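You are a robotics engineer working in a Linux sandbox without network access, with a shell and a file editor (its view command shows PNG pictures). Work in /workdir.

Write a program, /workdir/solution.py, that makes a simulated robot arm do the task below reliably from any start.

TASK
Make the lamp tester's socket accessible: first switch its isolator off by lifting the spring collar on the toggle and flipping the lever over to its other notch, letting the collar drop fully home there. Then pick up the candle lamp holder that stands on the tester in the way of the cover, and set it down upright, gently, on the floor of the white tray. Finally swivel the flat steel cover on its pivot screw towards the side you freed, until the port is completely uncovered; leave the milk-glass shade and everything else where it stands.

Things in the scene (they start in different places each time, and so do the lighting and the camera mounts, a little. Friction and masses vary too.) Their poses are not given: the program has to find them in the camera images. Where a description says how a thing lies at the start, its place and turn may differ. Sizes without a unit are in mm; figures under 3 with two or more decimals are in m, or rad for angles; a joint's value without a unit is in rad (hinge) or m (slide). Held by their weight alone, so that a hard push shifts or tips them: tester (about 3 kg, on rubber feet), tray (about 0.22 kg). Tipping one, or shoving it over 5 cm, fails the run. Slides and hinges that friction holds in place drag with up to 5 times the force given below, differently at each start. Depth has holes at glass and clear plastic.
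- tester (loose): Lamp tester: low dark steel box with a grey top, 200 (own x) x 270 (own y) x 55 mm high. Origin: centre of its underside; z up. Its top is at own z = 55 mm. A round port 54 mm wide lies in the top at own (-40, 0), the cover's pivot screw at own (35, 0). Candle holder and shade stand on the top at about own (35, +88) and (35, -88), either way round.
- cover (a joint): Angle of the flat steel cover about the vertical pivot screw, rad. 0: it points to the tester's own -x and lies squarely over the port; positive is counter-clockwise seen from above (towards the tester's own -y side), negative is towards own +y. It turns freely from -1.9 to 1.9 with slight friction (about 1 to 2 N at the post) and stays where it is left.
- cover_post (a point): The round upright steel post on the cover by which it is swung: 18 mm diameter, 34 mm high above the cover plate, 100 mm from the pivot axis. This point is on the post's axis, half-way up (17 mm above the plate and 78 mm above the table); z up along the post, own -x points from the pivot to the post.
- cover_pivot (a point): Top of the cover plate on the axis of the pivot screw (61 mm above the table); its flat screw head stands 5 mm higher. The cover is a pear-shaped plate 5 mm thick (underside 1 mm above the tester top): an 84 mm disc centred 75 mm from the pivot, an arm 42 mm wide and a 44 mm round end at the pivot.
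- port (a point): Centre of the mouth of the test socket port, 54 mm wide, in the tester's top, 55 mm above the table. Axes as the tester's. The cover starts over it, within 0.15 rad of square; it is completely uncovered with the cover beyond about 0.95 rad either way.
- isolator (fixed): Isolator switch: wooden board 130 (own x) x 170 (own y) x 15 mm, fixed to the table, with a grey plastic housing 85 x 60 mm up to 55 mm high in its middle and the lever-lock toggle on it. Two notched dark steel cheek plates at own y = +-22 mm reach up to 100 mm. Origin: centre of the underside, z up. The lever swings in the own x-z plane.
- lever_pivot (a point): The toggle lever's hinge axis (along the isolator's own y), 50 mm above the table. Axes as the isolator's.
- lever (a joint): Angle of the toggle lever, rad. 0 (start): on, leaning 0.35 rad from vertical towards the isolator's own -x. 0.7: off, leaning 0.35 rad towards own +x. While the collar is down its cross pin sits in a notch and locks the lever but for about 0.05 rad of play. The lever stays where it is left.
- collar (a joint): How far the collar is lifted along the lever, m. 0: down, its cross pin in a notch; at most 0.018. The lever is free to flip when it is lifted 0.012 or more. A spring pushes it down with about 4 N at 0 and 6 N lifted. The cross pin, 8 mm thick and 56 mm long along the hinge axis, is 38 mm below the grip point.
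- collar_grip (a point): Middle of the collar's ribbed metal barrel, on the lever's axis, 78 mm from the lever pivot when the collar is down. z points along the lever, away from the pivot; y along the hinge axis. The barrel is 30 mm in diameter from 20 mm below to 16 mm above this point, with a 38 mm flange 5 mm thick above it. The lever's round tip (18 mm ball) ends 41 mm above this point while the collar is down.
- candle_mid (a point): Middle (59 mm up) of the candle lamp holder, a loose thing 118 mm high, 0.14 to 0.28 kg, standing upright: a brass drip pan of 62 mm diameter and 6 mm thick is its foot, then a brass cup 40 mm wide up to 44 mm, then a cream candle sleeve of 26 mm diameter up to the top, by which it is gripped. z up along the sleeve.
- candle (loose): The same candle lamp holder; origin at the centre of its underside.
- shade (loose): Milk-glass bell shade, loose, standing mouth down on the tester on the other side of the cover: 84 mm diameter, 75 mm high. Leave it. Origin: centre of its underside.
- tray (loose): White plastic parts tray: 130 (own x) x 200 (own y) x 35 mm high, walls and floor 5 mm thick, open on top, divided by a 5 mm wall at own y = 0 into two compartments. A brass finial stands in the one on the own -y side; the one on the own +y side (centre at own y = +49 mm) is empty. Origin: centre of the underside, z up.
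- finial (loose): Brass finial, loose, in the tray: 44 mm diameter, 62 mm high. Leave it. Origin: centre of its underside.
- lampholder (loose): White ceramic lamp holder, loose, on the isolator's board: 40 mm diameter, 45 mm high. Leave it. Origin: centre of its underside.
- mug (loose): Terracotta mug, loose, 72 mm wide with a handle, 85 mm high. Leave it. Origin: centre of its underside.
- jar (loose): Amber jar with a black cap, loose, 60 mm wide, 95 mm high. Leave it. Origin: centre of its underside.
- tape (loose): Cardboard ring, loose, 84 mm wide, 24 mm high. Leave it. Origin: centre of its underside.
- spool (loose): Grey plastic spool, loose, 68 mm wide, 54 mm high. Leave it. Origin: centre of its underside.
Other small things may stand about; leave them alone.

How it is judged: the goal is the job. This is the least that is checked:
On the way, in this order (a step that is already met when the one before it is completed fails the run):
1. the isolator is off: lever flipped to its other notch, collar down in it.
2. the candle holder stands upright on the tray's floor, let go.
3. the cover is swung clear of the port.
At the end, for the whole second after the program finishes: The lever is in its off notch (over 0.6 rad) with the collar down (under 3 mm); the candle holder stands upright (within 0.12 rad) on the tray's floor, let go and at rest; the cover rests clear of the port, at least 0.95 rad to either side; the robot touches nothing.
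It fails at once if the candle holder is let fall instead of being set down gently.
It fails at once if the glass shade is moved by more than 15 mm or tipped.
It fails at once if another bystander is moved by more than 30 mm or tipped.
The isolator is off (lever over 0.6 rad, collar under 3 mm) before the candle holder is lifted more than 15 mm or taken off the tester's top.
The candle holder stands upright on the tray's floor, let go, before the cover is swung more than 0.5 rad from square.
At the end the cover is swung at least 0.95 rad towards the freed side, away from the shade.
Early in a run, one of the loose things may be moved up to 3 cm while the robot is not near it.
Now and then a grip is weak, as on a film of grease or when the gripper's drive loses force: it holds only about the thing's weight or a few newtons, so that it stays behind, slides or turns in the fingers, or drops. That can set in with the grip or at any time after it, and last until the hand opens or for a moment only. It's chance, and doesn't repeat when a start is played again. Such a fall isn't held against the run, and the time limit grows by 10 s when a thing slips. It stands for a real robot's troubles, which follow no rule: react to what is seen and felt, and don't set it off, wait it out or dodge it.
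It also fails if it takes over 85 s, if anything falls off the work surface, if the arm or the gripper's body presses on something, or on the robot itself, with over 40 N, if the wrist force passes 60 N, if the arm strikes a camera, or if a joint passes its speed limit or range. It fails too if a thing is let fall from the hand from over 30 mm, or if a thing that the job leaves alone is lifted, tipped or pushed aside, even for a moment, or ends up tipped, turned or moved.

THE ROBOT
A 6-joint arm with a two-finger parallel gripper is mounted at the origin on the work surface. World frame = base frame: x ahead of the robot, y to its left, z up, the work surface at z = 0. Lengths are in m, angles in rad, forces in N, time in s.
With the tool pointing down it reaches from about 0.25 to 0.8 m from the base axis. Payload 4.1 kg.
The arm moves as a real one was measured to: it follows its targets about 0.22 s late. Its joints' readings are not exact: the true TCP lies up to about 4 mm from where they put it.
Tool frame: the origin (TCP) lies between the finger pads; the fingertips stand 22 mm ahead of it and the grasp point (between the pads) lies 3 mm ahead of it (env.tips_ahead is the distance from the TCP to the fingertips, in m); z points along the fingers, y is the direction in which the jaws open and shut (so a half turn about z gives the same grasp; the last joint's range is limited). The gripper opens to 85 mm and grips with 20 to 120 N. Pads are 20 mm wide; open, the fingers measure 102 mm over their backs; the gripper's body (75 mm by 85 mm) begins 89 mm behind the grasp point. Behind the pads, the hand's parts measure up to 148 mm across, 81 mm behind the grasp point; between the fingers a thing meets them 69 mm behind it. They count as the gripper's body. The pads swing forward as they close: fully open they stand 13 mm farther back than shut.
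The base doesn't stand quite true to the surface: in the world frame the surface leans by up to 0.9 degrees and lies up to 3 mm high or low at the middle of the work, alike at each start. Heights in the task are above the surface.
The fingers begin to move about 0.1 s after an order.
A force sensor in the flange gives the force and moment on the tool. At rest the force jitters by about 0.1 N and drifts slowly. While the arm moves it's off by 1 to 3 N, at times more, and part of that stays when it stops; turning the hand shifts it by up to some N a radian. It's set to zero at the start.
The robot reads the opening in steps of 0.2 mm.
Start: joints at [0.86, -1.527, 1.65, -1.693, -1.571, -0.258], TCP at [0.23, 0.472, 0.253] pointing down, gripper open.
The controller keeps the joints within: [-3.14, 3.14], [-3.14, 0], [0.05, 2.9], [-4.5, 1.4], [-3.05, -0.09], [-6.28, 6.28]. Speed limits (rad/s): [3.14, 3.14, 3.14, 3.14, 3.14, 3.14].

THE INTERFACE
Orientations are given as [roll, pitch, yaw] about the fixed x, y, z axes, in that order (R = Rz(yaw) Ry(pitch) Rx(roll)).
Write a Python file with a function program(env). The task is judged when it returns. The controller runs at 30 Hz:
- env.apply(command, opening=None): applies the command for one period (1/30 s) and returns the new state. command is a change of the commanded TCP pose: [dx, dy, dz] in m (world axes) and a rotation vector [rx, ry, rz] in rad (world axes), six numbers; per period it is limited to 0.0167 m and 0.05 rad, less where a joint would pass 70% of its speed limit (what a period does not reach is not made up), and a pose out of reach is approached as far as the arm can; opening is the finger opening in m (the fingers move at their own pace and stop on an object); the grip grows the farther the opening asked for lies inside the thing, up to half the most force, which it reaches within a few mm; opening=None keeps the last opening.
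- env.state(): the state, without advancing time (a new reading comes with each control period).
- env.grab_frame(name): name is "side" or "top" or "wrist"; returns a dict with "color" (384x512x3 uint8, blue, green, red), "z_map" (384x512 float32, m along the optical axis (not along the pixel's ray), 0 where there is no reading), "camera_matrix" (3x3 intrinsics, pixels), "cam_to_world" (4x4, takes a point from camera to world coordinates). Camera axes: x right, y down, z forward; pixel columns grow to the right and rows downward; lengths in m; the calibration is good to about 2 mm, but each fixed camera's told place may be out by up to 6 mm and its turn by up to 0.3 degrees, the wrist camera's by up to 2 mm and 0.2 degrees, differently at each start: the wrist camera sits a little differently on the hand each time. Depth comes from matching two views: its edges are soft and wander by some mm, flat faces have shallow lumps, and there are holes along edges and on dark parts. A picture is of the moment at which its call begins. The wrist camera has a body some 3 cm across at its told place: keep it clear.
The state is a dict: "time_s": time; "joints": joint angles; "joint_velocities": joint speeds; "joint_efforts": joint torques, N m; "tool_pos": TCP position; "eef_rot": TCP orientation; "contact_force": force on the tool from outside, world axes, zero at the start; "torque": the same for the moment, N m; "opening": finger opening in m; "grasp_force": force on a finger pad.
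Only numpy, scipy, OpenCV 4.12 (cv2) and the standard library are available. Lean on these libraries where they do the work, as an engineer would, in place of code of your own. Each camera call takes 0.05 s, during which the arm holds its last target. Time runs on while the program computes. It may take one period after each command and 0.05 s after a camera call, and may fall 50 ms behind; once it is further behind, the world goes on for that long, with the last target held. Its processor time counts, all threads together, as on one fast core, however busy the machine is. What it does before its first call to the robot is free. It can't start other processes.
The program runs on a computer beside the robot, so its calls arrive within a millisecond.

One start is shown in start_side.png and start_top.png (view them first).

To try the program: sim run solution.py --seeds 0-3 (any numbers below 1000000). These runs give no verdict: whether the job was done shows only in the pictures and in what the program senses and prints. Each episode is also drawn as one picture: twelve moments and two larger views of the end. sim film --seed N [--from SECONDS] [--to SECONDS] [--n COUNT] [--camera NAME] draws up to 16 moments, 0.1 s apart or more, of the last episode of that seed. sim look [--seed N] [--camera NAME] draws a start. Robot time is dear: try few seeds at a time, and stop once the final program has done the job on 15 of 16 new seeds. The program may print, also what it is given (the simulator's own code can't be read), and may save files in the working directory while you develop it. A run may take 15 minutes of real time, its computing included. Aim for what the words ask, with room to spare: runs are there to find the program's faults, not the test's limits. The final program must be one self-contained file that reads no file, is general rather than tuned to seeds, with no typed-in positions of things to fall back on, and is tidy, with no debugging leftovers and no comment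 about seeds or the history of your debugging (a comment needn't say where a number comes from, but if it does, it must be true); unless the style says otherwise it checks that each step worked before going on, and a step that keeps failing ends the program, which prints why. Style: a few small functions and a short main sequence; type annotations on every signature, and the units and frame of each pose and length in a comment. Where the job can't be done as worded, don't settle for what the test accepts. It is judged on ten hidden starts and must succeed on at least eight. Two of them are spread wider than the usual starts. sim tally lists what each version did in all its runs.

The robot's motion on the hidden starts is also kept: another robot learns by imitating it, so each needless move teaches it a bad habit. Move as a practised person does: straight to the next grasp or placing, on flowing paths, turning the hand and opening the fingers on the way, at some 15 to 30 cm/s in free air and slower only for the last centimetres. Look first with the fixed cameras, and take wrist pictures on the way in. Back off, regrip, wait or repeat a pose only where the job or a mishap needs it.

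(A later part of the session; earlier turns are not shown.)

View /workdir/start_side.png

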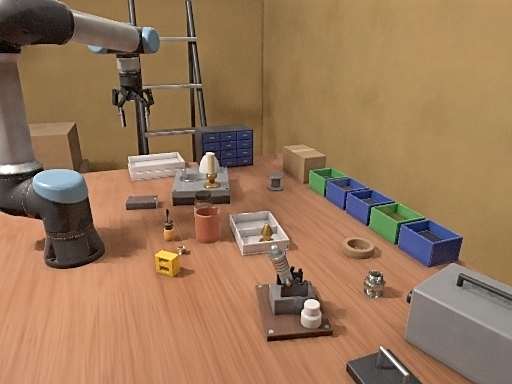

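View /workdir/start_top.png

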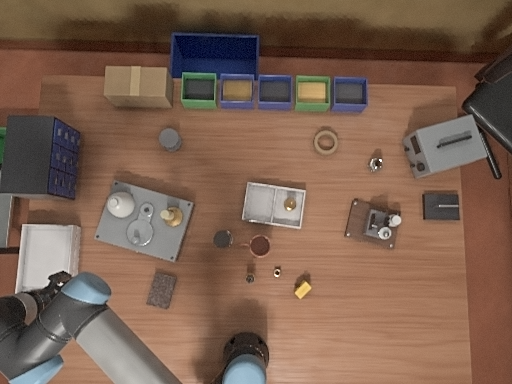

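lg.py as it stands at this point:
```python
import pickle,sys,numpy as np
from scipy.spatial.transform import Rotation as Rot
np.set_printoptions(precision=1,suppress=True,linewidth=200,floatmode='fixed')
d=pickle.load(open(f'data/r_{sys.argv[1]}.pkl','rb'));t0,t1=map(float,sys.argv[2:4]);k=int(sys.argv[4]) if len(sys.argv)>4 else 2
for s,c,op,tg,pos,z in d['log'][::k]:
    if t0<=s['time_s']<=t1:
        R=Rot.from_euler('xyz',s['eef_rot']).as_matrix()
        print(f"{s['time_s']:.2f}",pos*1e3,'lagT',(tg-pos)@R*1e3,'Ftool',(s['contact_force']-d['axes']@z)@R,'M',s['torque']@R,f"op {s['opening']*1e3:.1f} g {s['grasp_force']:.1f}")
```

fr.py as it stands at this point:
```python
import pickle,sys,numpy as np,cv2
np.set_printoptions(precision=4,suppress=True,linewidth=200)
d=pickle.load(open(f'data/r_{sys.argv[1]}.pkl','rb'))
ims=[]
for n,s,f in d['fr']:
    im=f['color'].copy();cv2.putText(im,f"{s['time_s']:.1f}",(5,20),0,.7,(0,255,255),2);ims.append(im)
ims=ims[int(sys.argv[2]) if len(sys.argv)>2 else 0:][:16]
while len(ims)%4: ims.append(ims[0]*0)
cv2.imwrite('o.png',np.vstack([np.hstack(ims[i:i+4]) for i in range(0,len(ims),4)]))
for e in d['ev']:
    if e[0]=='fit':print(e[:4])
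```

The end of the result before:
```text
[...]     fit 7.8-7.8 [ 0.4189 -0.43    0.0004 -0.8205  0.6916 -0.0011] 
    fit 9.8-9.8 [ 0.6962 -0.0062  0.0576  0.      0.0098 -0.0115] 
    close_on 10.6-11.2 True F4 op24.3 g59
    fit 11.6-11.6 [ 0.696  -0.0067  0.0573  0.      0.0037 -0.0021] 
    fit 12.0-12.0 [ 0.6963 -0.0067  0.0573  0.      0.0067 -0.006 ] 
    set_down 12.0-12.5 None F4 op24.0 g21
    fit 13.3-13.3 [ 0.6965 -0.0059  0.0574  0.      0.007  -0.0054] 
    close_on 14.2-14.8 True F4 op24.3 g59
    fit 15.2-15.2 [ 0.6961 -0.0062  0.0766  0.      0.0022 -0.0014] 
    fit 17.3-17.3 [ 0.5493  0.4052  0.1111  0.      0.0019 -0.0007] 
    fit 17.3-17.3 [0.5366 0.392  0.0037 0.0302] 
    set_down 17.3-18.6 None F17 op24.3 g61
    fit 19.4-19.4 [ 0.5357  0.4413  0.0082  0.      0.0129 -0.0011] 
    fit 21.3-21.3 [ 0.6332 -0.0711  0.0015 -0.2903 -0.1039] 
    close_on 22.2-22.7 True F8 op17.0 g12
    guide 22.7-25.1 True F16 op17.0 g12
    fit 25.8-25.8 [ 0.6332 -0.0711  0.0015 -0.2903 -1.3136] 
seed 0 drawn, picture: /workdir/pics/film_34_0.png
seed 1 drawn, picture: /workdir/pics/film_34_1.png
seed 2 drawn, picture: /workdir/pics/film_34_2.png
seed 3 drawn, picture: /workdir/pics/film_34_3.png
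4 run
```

```bash
cd /workdir; python3 lg.py 16768.89 12.9 14 1; python3 fr.py 16768.89; echo;python3 lg.py 16769.12 21.4 22.9; echo; python3 lg.py 16769.12 16.1 16.8 1; echo; python3 lg.py 16769.99 10.9 12.6; echo;python3 lg.py 16769.99 4.5 7.3 3
```

View /workdir/o.png

```text
12.90 [ 537.0 -153.7  192.2] lagT [-6.3 50.0  7.7] Ftool [-0.7 -1.1  1.3] M [-0.0  0.0  0.0] op 24.3 g 58.8
12.93 [ 536.1 -161.8  191.7] lagT [-6.0 47.2 10.8] Ftool [-0.2 -0.1  0.9] M [-0.1  0.0  0.0] op 24.3 g 58.8
12.97 [ 535.3 -169.7  190.8] lagT [-5.6 43.5 13.9] Ftool [0.4 0.8 0.8] M [-0.1  0.0  0.0] op 24.3 g 58.8
13.00 [ 534.4 -177.2  189.5] lagT [-5.1 39.5 16.6] Ftool [-0.1  0.6  1.3] M [-0.1  0.0  0.0] op 24.3 g 58.8
13.03 [ 533.6 -184.2  187.7] lagT [-4.6 35.2 18.8] Ftool [-0.2  0.1  0.9] M [-0.1  0.0  0.0] op 24.3 g 58.8
13.12 [ 532.9 -190.7  185.4] lagT [-3.9 29.9 18.8] Ftool [0.5 1.0 0.7] M [-0.2  0.0  0.0] op 24.3 g 58.8
13.15 [ 531.1 -203.8  178.5] lagT [-3.7 19.9 14.4] Ftool [1.1 0.9 0.4] M [-0.1  0.0  0.0] op 24.3 g 58.8
13.18 [ 530.6 -207.7  175.9] lagT [-4.6 19.0 14.7] Ftool [0.7 1.0 1.5] M [-0.1  0.1  0.0] op 24.3 g 58.8
13.22 [ 530.0 -211.0  173.6] lagT [-5.3 18.5 15.4] Ftool [0.3 0.7 0.9] M [-0.0  0.1  0.0] op 24.3 g 58.8
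13.25 [ 529.4 -214.0  171.4] lagT [-5.9 17.9 16.6] Ftool [ 0.3 -1.1 -0.2] M [-0.0  0.1  0.0] op 24.3 g 58.8
13.28 [ 528.7 -216.9  169.1] lagT [-6.2 17.2 17.8] Ftool [ 0.8 -1.0  0.5] M [-0.0  0.0  0.0] op 24.3 g 58.8
13.32 [ 527.8 -219.8  166.6] lagT [-6.3 16.3 19.1] Ftool [ 0.9 -0.6  0.3] M [-0.0  0.0  0.0] op 24.3 g 58.8
13.35 [ 526.9 -222.5  164.0] lagT [-6.2 15.2 20.4] Ftool [0.4 0.2 1.5] M [-0.0  0.0  0.0] op 24.3 g 58.8
13.38 [ 526.0 -225.1  161.2] lagT [-5.9 14.1 21.6] Ftool [0.5 0.9 0.9] M [-0.0  0.0  0.0] op 24.3 g 58.8
13.42 [ 525.0 -227.6  158.1] lagT [-5.5 12.8 22.7] Ftool [-0.3  0.7  0.2] M [-0.0  0.0  0.0] op 24.3 g 58.8
13.45 [ 524.1 -229.9  154.9] lagT [-5.0 11.4 23.7] Ftool [-0.5  0.6  0.2] M [-0.1  0.0  0.0] op 24.3 g 58.8
13.48 [ 523.2 -232.0  151.5] lagT [-4.5 10.0 24.5] Ftool [0.2 0.6 0.1] M [-0.1  0.0  0.0] op 24.3 g 58.8
13.52 [ 522.4 -233.9  148.0] lagT [-3.9  8.6 25.3] Ftool [0.1 0.3 0.2] M [-0.0  0.0  0.0] op 24.3 g 58.8
13.55 [ 521.7 -235.6  144.3] lagT [-3.3  7.2 25.9] Ftool [-0.3  0.2  0.7] M [-0.0  0.0  0.0] op 24.3 g 58.8
13.58 [ 521.0 -237.1  140.4] lagT [-2.7  5.9 26.3] Ftool [-0.4  1.4  1.1] M [-0.0  0.0  0.0] op 24.3 g 58.8
13.62 [ 520.4 -238.4  136.5] lagT [-2.2  4.7 26.7] Ftool [ 0.3  1.7 -0.7] M [-0.0  0.0  0.0] op 24.3 g 58.8
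13.65 [ 520.0 -239.5  132.5] lagT [-1.7  3.6 27.0] Ftool [ 0.4  1.0 -0.5] M [-0.0  0.0  0.0] op 24.3 g 58.8
13.68 [ 519.6 -240.3  128.4] lagT [-1.3  2.7 27.3] Ftool [0.6 1.0 0.3] M [-0.0  0.0  0.0] op 24.3 g 58.8
13.72 [ 519.3 -241.0  124.2] lagT [-1.0  2.0 27.0] Ftool [-0.2  1.3  0.4] M [-0.0  0.0  0.0] op 24.3 g 58.8
13.75 [ 519.0 -241.6  120.0] lagT [-0.7  1.5 26.2] Ftool [0.3 1.0 1.1] M [-0.0  0.0  0.0] op 24.3 g 58.8
13.78 [ 518.8 -242.0  115.8] lagT [-0.6  1.1 24.9] Ftool [0.1 1.1 0.5] M [-0.0  0.0  0.0] op 24.3 g 58.8
13.82 [ 518.7 -242.3  111.7] lagT [-0.4  0.8 23.1] Ftool [  1.1 -10.7 -53.7] M [ 2.6 -0.7  0.1] op 24.3 g 64.5
13.85 [ 518.8 -242.5  108.0] lagT [-0.7  0.4 21.1] Ftool [ -1.8 -10.0 -78.7] M [ 2.1 -1.5  0.1] op 24.3 g 67.1
('fit', 3.4667, 3.4667, array([ 0.7058, -0.0857,  0.0004, -0.6934, -0.0042, -0.0002]))
('fit', 7.75, 7.75, array([ 0.7058, -0.0857,  0.0004, -0.6934,  0.6954,  0.0003]))
('fit', 9.2333, 9.2333, array([0.5756, 0.2208, 0.0566, 0.    , 0.0053, 0.0179]))
('fit', 11.05, 11.05, array([0.5768, 0.22  , 0.076 , 0.    , 0.0002, 0.0034]))
('fit', 13.0333, 13.0333, array([ 0.5331, -0.1912,  0.1076,  0.    , -0.0002, -0.0003]))
('fit', 13.0333, 13.0333, array([ 0.5054, -0.291 ,  0.0008, -0.2646]))

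21.44 [ 349.5 -318.7   94.7] lagT [ 0.0 -0.0  4.5] Ftool [-0.4  0.1 -0.4] M [-0.1  0.4  0.1] op 44.9 g 0.0
21.51 [ 349.5 -318.7   92.7] lagT [-0.0 -0.0  2.6] Ftool [-0.3  0.0  0.5] M [-0.1  0.4  0.1] op 41.5 g 0.0
21.57 [ 349.5 -318.6   91.6] lagT [0.0 0.0 1.4] Ftool [ 0.1 -0.4  0.2] M [-0.1  0.4  0.1] op 31.5 g 0.0
21.64 [ 349.5 -318.6   91.0] lagT [ 0.0 -0.0  0.8] Ftool [ 0.2 -0.2  0.3] M [-0.1  0.4  0.1] op 21.7 g 0.0
21.71 [ 349.4 -318.7   90.6] lagT [ 0.0 -0.1  0.4] Ftool [-2.6  1.1 -5.6] M [-0.5 -0.5  0.1] op 17.0 g 11.2
21.77 [ 349.4 -318.8   90.6] lagT [-0.0 -0.2  0.4] Ftool [-3.2  1.0 -6.9] M [-0.4 -0.7  0.1] op 17.0 g 11.7
21.84 [ 349.4 -318.8   90.6] lagT [-0.0 -0.2  0.4] Ftool [-3.6  0.8 -7.9] M [-0.4 -0.8  0.1] op 17.0 g 11.7
21.91 [ 349.4 -318.8   90.6] lagT [-0.0  0.3  0.3] Ftool [-3.8  0.6 -8.2] M [-0.3 -0.8  0.1] op 17.0 g 11.8
21.98 [ 349.4 -318.9   90.6] lagT [-0.0  1.9  0.3] Ftool [-4.0 -1.2 -8.7] M [ 0.2 -0.8  0.2] op 17.0 g 11.8
22.04 [ 349.2 -319.0   90.6] lagT [0.0 4.2 0.3] Ftool [-4.2 -4.8 -9.4] M [ 1.2 -0.9  0.2] op 17.0 g 11.9
22.11 [ 348.8 -319.5   90.6] lagT [0.1 6.9 0.2] Ftool [-4.3 -4.7 -9.2] M [ 1.1 -1.1  0.2] op 17.0 g 11.9
22.18 [ 347.8 -320.7   90.6] lagT [0.3 9.5 0.2] Ftool [-5.8 -5.0 -9.0] M [ 1.1 -1.4  0.2] op 17.0 g 11.9
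22.24 [ 346.3 -322.5   90.6] lagT [ 0.5 11.9  0.1] Ftool [ -8.0  -5.1 -10.4] M [ 1.2 -1.9  0.2] op 17.0 g 12.0
22.31 [ 344.3 -325.0   90.6] lagT [ 0.8 14.2  0.1] Ftool [ -8.4  -6.7 -10.5] M [ 1.3 -2.2  0.2] op 17.0 g 12.0
22.38 [ 342.0 -328.1   90.6] lagT [ 1.0 16.3  0.0] Ftool [-12.3  -7.8 -11.9] M [ 1.3 -3.1  0.2] op 17.0 g 12.1
22.44 [ 339.5 -331.9   90.6] lagT [ 1.2 18.1 -0.1] Ftool [-14.8  -7.7 -12.2] M [ 1.4 -3.8  0.2] op 17.0 g 12.2
22.51 [ 336.9 -336.3   90.6] lagT [ 1.4 19.6 -0.2] Ftool [-16.6  -8.2 -13.6] M [ 1.5 -4.4  0.1] op 17.0 g 12.2
22.57 [ 334.2 -341.3   90.6] lagT [ 1.5 20.9 -0.3] Ftool [-19.3  -9.0 -13.4] M [ 1.6 -5.0  0.1] op 17.0 g 12.2
22.64 [ 331.5 -346.8   90.6] lagT [ 1.6 21.9 -0.5] Ftool [-20.7  -8.5 -11.9] M [ 1.7 -5.4  0.1] op 17.0 g 12.1
22.71 [ 329.2 -352.8   90.6] lagT [ 0.5  3.1 -0.1] Ftool [-19.4  -8.7 -11.2] M [ 1.4 -5.6  0.1] op 17.0 g 12.1
22.77 [ 327.5 -357.8   90.8] lagT [ 0.2 -2.0  0.1] Ftool [-14.2  -7.9  -8.2] M [ 1.2 -3.8  0.1] op 17.0 g 11.9
22.84 [ 327.4 -358.0   90.7] lagT [ 0.3 -2.2  0.0] Ftool [-7.1 -2.8 -1.5] M [-0.8 -1.9  0.2] op 17.0 g 11.4

16.11 [517.0 449.5  95.0] lagT [ 0.1 -0.1 11.7] Ftool [0.1 0.3 0.1] M [-0.1  0.4  0.1] op 24.3 g 58.8
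16.14 [516.9 449.4  92.4] lagT [ 0.1 -0.2  9.6] Ftool [ 0.2 -0.1  0.5] M [-0.1  0.4  0.1] op 24.3 g 58.8
16.18 [516.9 449.4  90.2] lagT [ 0.1 -0.2  7.8] Ftool [-0.1  0.5  0.1] M [-0.1  0.4  0.1] op 24.3 g 58.8
16.21 [516.8 449.4  88.5] lagT [ 0.1 -0.2  6.5] Ftool [0.5 0.7 0.4] M [-0.1  0.4  0.1] op 24.3 g 58.8
16.24 [516.9 449.4  87.1] lagT [ 0.1 -0.1  5.5] Ftool [0.4 0.5 0.0] M [-0.1  0.4  0.1] op 24.3 g 58.8
16.27 [516.8 449.4  86.0] lagT [ 0.1 -0.1  4.7] Ftool [ 0.3  0.5 -0.1] M [-0.1  0.4  0.1] op 24.3 g 58.8
16.31 [516.8 449.4  85.0] lagT [ 0.1 -0.1  4.1] Ftool [ 0.4  0.9 -0.2] M [-0.1  0.4  0.1] op 24.3 g 58.8
16.34 [516.8 449.4  84.1] lagT [ 0.1 -0.2  3.7] Ftool [ 0.4  0.5 -0.1] M [-0.1  0.4  0.1] op 24.3 g 58.8
16.38 [516.8 449.4  83.4] lagT [ 0.1 -0.1  3.4] Ftool [ 0.0  1.1 -0.0] M [-0.1  0.4  0.1] op 24.3 g 58.8
16.41 [516.8 449.4  82.8] lagT [ 0.1 -0.1  3.1] Ftool [-0.1  0.9 -0.4] M [-0.1  0.4  0.1] op 24.3 g 58.8
16.44 [516.8 449.4  82.2] lagT [ 0.1 -0.1  3.0] Ftool [-0.1  1.1 -0.0] M [-0.1  0.4  0.1] op 24.3 g 58.8
16.48 [516.8 449.4  81.7] lagT [ 0.1 -0.1  2.8] Ftool [ 0.0  2.0 -7.4] M [-0.6  0.4  0.1] op 24.3 g 59.7
16.51 [516.9 449.4  81.3] lagT [-0.0 -0.1  2.9] Ftool [  0.1   3.0 -11.9] M [-0.9  0.4  0.1] op 24.3 g 60.0
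16.54 [517.1 449.5  81.2] lagT [-0.1  0.1  3.2] Ftool [  0.2   4.2 -15.2] M [-1.2  0.3  0.1] op 24.3 g 60.3
16.57 [517.2 449.6  81.1] lagT [-0.1  0.1 -0.1] Ftool [  0.2   4.5 -17.4] M [-1.3  0.3  0.1] op 24.3 g 60.5
16.61 [517.4 449.6  81.1] lagT [-0.1  0.1 -0.0] Ftool [  0.2   3.6 -14.7] M [-1.1  0.3  0.1] op 24.3 g 60.5
16.64 [517.4 449.7  81.1] lagT [-0.0  0.1  0.0] Ftool [ -0.1   3.0 -12.5] M [-0.9  0.3  0.1] op 24.3 g 60.5
16.68 [517.4 449.7  81.2] lagT [0.0 0.1 0.1] Ftool [ -0.1   2.5 -10.5] M [-0.7  0.3  0.1] op 24.3 g 60.3
16.71 [517.4 449.7  81.2] lagT [0.0 0.1 0.1] Ftool [-0.0  1.9 -9.0] M [-0.6  0.3  0.1] op 24.3 g 60.2
16.74 [517.4 449.7  81.3] lagT [0.0 0.1 0.2] Ftool [ 0.1  0.2 -1.4] M [-0.1  0.4  0.1] op 27.9 g 0.0
16.77 [517.3 449.6  81.1] lagT [ 0.0 -0.0 -0.0] Ftool [-0.1  0.4 -1.5] M [-0.1  0.4  0.1] op 32.8 g 0.0

10.94 [695.3  -6.9 135.9] lagT [ 0.0 -0.0  1.3] Ftool [ 0.2  0.3 -0.7] M [-0.0  0.0  0.0] op 46.5 g 0.0
11.01 [695.3  -6.9 135.3] lagT [ 0.0 -0.0  0.7] Ftool [ 0.2 -0.3 -0.4] M [-0.0  0.0  0.0] op 36.5 g 0.0
11.07 [695.3  -6.9 135.0] lagT [ 0.0 -0.0  0.4] Ftool [ 0.3  1.8 -0.3] M [-0.3  0.1  0.0] op 26.7 g 0.1
11.14 [695.4  -6.9 135.0] lagT [-0.1 -0.0  0.4] Ftool [-0.5  0.4 -3.4] M [ 0.0 -0.2 -0.0] op 24.3 g 58.6
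11.21 [695.5  -6.9 135.1] lagT [-0.1  0.0  0.4] Ftool [-0.6  0.3 -4.0] M [ 0.0 -0.2 -0.0] op 24.3 g 58.6
11.28 [695.4  -6.9 135.1] lagT [-0.1  0.0 -2.2] Ftool [-0.6  0.3 -2.4] M [ 0.0 -0.1  0.0] op 24.3 g 58.6
11.34 [695.4  -6.9 135.2] lagT [-0.1  0.1 -8.3] Ftool [-0.0  0.2  3.2] M [-0.0  0.0  0.0] op 24.3 g 58.2
11.41 [695.1  -6.8 136.3] lagT [  0.0   0.1 -17.0] Ftool [ 0.0 -0.5  2.9] M [-0.0  0.0  0.0] op 25.2 g 20.8
11.47 [695.1  -6.8 139.9] lagT [ -0.1   0.2 -26.0] Ftool [-0.9 -0.0  3.4] M [0.0 0.0 0.0] op 25.2 g 18.3
11.54 [695.2  -6.8 146.2] lagT [ -0.2   0.3 -31.0] Ftool [-0.6 -0.0  1.9] M [0.0 0.0 0.0] op 25.2 g 15.2
11.66 [695.4  -6.9 154.8] lagT [ -0.4   0.3 -29.8] Ftool [0.6 0.6 0.8] M [-0.0  0.0  0.0] op 25.1 g 13.1
11.72 [695.7  -7.0 170.4] lagT [ -0.5   0.1 -14.2] Ftool [ 0.0 -0.3  1.4] M [-0.0  0.0  0.0] op 24.5 g 18.7
11.79 [695.6  -6.9 176.3] lagT [-0.4  0.1 -8.4] Ftool [-0.6  0.3  1.8] M [-0.1  0.0  0.0] op 24.3 g 19.0
11.86 [695.5  -6.9 179.8] lagT [-0.2  0.1 -4.8] Ftool [0.3 0.1 2.4] M [-0.1  0.0  0.0] op 24.2 g 19.0
11.93 [695.4  -6.9 181.8] lagT [-0.1  0.0 -2.8] Ftool [ 0.3 -0.1  1.9] M [-0.0  0.1  0.0] op 24.2 g 19.0
12.04 [695.4  -6.9 182.9] lagT [-0.1 -0.0 -1.7] Ftool [-0.1  0.1  0.1] M [-0.0  0.0  0.0] op 24.0 g 19.0
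12.11 [695.3  -6.9 183.9] lagT [ 0.0  0.0 -0.9] Ftool [-0.0  0.1 -0.3] M [-0.1  0.0  0.0] op 24.0 g 19.0
12.18 [695.3  -6.9 184.2] lagT [ 0.1 -0.0  0.2] Ftool [ 0.2 -0.0 -0.4] M [-0.0  0.1  0.0] op 24.0 g 19.0
12.24 [695.3  -6.9 184.3] lagT [ 0.0 -0.0  1.1] Ftool [ 0.0  0.5 -1.8] M [-0.1  0.0  0.0] op 24.0 g 19.1
12.31 [695.4  -7.0 184.2] lagT [-0.0 -0.1  1.8] Ftool [-0.0  0.7 -3.4] M [-0.2  0.0  0.0] op 24.0 g 19.3
12.38 [695.4  -7.0 183.9] lagT [-0.1 -0.1  2.3] Ftool [-0.4  0.7 -3.9] M [-0.2  0.0  0.0] op 24.0 g 19.6
12.44 [695.4  -7.0 183.4] lagT [-0.1 -0.1  2.6] Ftool [ 0.1  0.8 -4.0] M [-0.2  0.0  0.0] op 24.0 g 19.9
12.51 [695.4  -7.0 182.7] lagT [ 0.0 -0.0 -0.4] Ftool [-0.4  0.6 -4.0] M [-0.2  0.1  0.0] op 24.0 g 20.4
12.57 [695.4  -7.0 182.2] lagT [ 0.0 -0.0 -0.2] Ftool [-0.0  0.5 -3.3] M [-0.2  0.0  0.0] op 24.0 g 20.4

4.54 [ 395.7 -405.1  150.6] lagT [ 0.0 -0.1  7.5] Ftool [-0.3 -0.4  0.7] M [-0.0  0.1  0.0] op 60.0 g 0.0
4.64 [ 395.7 -405.1  146.4] lagT [-0.0 -0.0  3.3] Ftool [-0.5  0.1 -0.2] M [-0.0  0.1  0.0] op 60.0 g 0.0
4.74 [ 395.7 -405.1  144.5] lagT [ 0.0 -0.0  1.4] Ftool [ 0.2  0.1 -0.0] M [-0.0  0.0  0.0] op 46.5 g 0.0
4.84 [ 395.2 -405.7  144.0] lagT [-0.1 -0.7  0.8] Ftool [ -6.7   8.4 -12.7] M [-2.7 -1.9  0.1] op 35.6 g 28.5
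4.94 [ 394.9 -406.1  144.3] lagT [-0.2 -1.1  1.0] Ftool [ -6.4   8.2 -13.7] M [-2.6 -1.9  0.0] op 35.6 g 29.6
5.04 [ 394.9 -406.1  144.3] lagT [-0.5 -1.0  0.2] Ftool [ -6.0   7.9 -13.0] M [-2.5 -1.7  0.0] op 35.6 g 29.6
5.14 [ 394.8 -406.0  144.4] lagT [-1.6 -0.8 -2.9] Ftool [ 0.3  7.9 -1.9] M [-2.5  0.1  0.0] op 35.6 g 29.0
5.24 [ 394.4 -405.7  145.2] lagT [-2.8 -0.6 -6.6] Ftool [5.2 7.6 3.4] M [-2.4  1.4  0.0] op 35.6 g 28.9
5.34 [ 393.7 -405.0  147.9] lagT [-3.5 -0.5 -8.2] Ftool [5.1 7.1 4.3] M [-2.2  1.5  0.0] op 35.6 g 28.9
5.44 [ 392.8 -404.0  151.5] lagT [-3.0 -0.5 -7.1] Ftool [5.6 6.3 4.2] M [-2.0  1.5  0.0] op 35.6 g 28.8
5.54 [ 391.9 -403.1  154.9] lagT [-1.1 -0.5 -4.2] Ftool [5.9 5.4 5.8] M [-1.8  1.5  0.0] op 35.6 g 28.8
5.64 [ 391.4 -402.7  157.0] lagT [ 3.4 -0.4 -3.4] Ftool [1.9 5.4 7.0] M [-1.7  0.4  0.0] op 35.6 g 28.7
5.74 [ 391.9 -403.2  158.2] lagT [ 9.3 -0.3 -4.3] Ftool [-1.5  4.7  7.4] M [-1.6 -0.3  0.0] op 35.6 g 28.7
5.84 [ 394.3 -405.8  159.7] lagT [14.5 -0.3 -4.7] Ftool [-2.0  5.6  7.8] M [-1.6 -0.5  0.0] op 35.6 g 28.7
5.94 [ 398.3 -410.2  161.5] lagT [18.7 -0.4 -4.3] Ftool [-3.4  4.3  7.7] M [-1.6 -0.8  0.0] op 35.6 g 28.7
6.04 [ 403.6 -416.1  163.1] lagT [21.6 -0.4 -3.1] Ftool [-3.5  6.0  6.5] M [-1.6 -1.1 -0.0] op 35.6 g 28.7
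6.14 [ 410.0 -423.1  164.3] lagT [22.9 -0.5 -1.3] Ftool [-3.5  6.0  7.0] M [-1.6 -1.2 -0.0] op 35.6 g 28.7
6.24 [ 416.8 -430.5  164.7] lagT [22.6 -0.5  0.5] Ftool [-5.4  6.1  5.9] M [-1.6 -1.3 -0.0] op 35.6 g 28.7
6.34 [ 423.7 -438.0  164.3] lagT [20.6 -0.6  2.0] Ftool [-5.2  5.9  6.4] M [-1.7 -1.4 -0.0] op 35.6 g 28.7
6.44 [ 429.9 -444.9  163.1] lagT [17.0 -0.6  2.6] Ftool [-5.0  5.9  6.1] M [-1.7 -1.5 -0.0] op 35.6 g 28.7
6.54 [ 435.2 -450.7  161.5] lagT [12.1 -0.6  2.0] Ftool [-5.6  6.2  5.6] M [-1.7 -1.6 -0.0] op 35.6 g 28.7
6.64 [ 439.0 -454.9  160.0] lagT [ 6.5 -0.6  1.1] Ftool [-5.8  5.4  4.8] M [-1.7 -1.6 -0.0] op 35.6 g 28.7
6.74 [ 441.1 -457.3  159.0] lagT [ 2.1 -0.6  3.4] Ftool [-5.5  5.4  4.6] M [-1.6 -1.6 -0.0] op 35.6 g 28.7
6.84 [ 441.8 -458.1  157.3] lagT [-0.7 -0.6  6.6] Ftool [-5.5  5.5  4.8] M [-1.6 -1.7 -0.0] op 35.6 g 28.7
6.94 [ 441.4 -457.8  154.2] lagT [-1.8 -0.6  7.9] Ftool [-5.5  5.4  3.8] M [-1.5 -1.7 -0.0] op 35.6 g 28.8
7.04 [ 440.6 -457.0  150.3] lagT [-1.5 -0.6  6.1] Ftool [-5.8  5.5  2.8] M [-1.4 -2.1  0.0] op 35.6 g 28.9
7.14 [ 439.8 -456.1  147.0] lagT [-0.3 -0.5  2.7] Ftool [-6.5  4.5  2.9] M [-1.3 -2.1  0.0] op 35.6 g 28.9
7.24 [ 439.4 -455.7  145.2] lagT [ 0.3 -0.5  0.9] Ftool [-6.3  4.0 -3.7] M [-1.2 -2.2  0.0] op 35.6 g 29.4
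```

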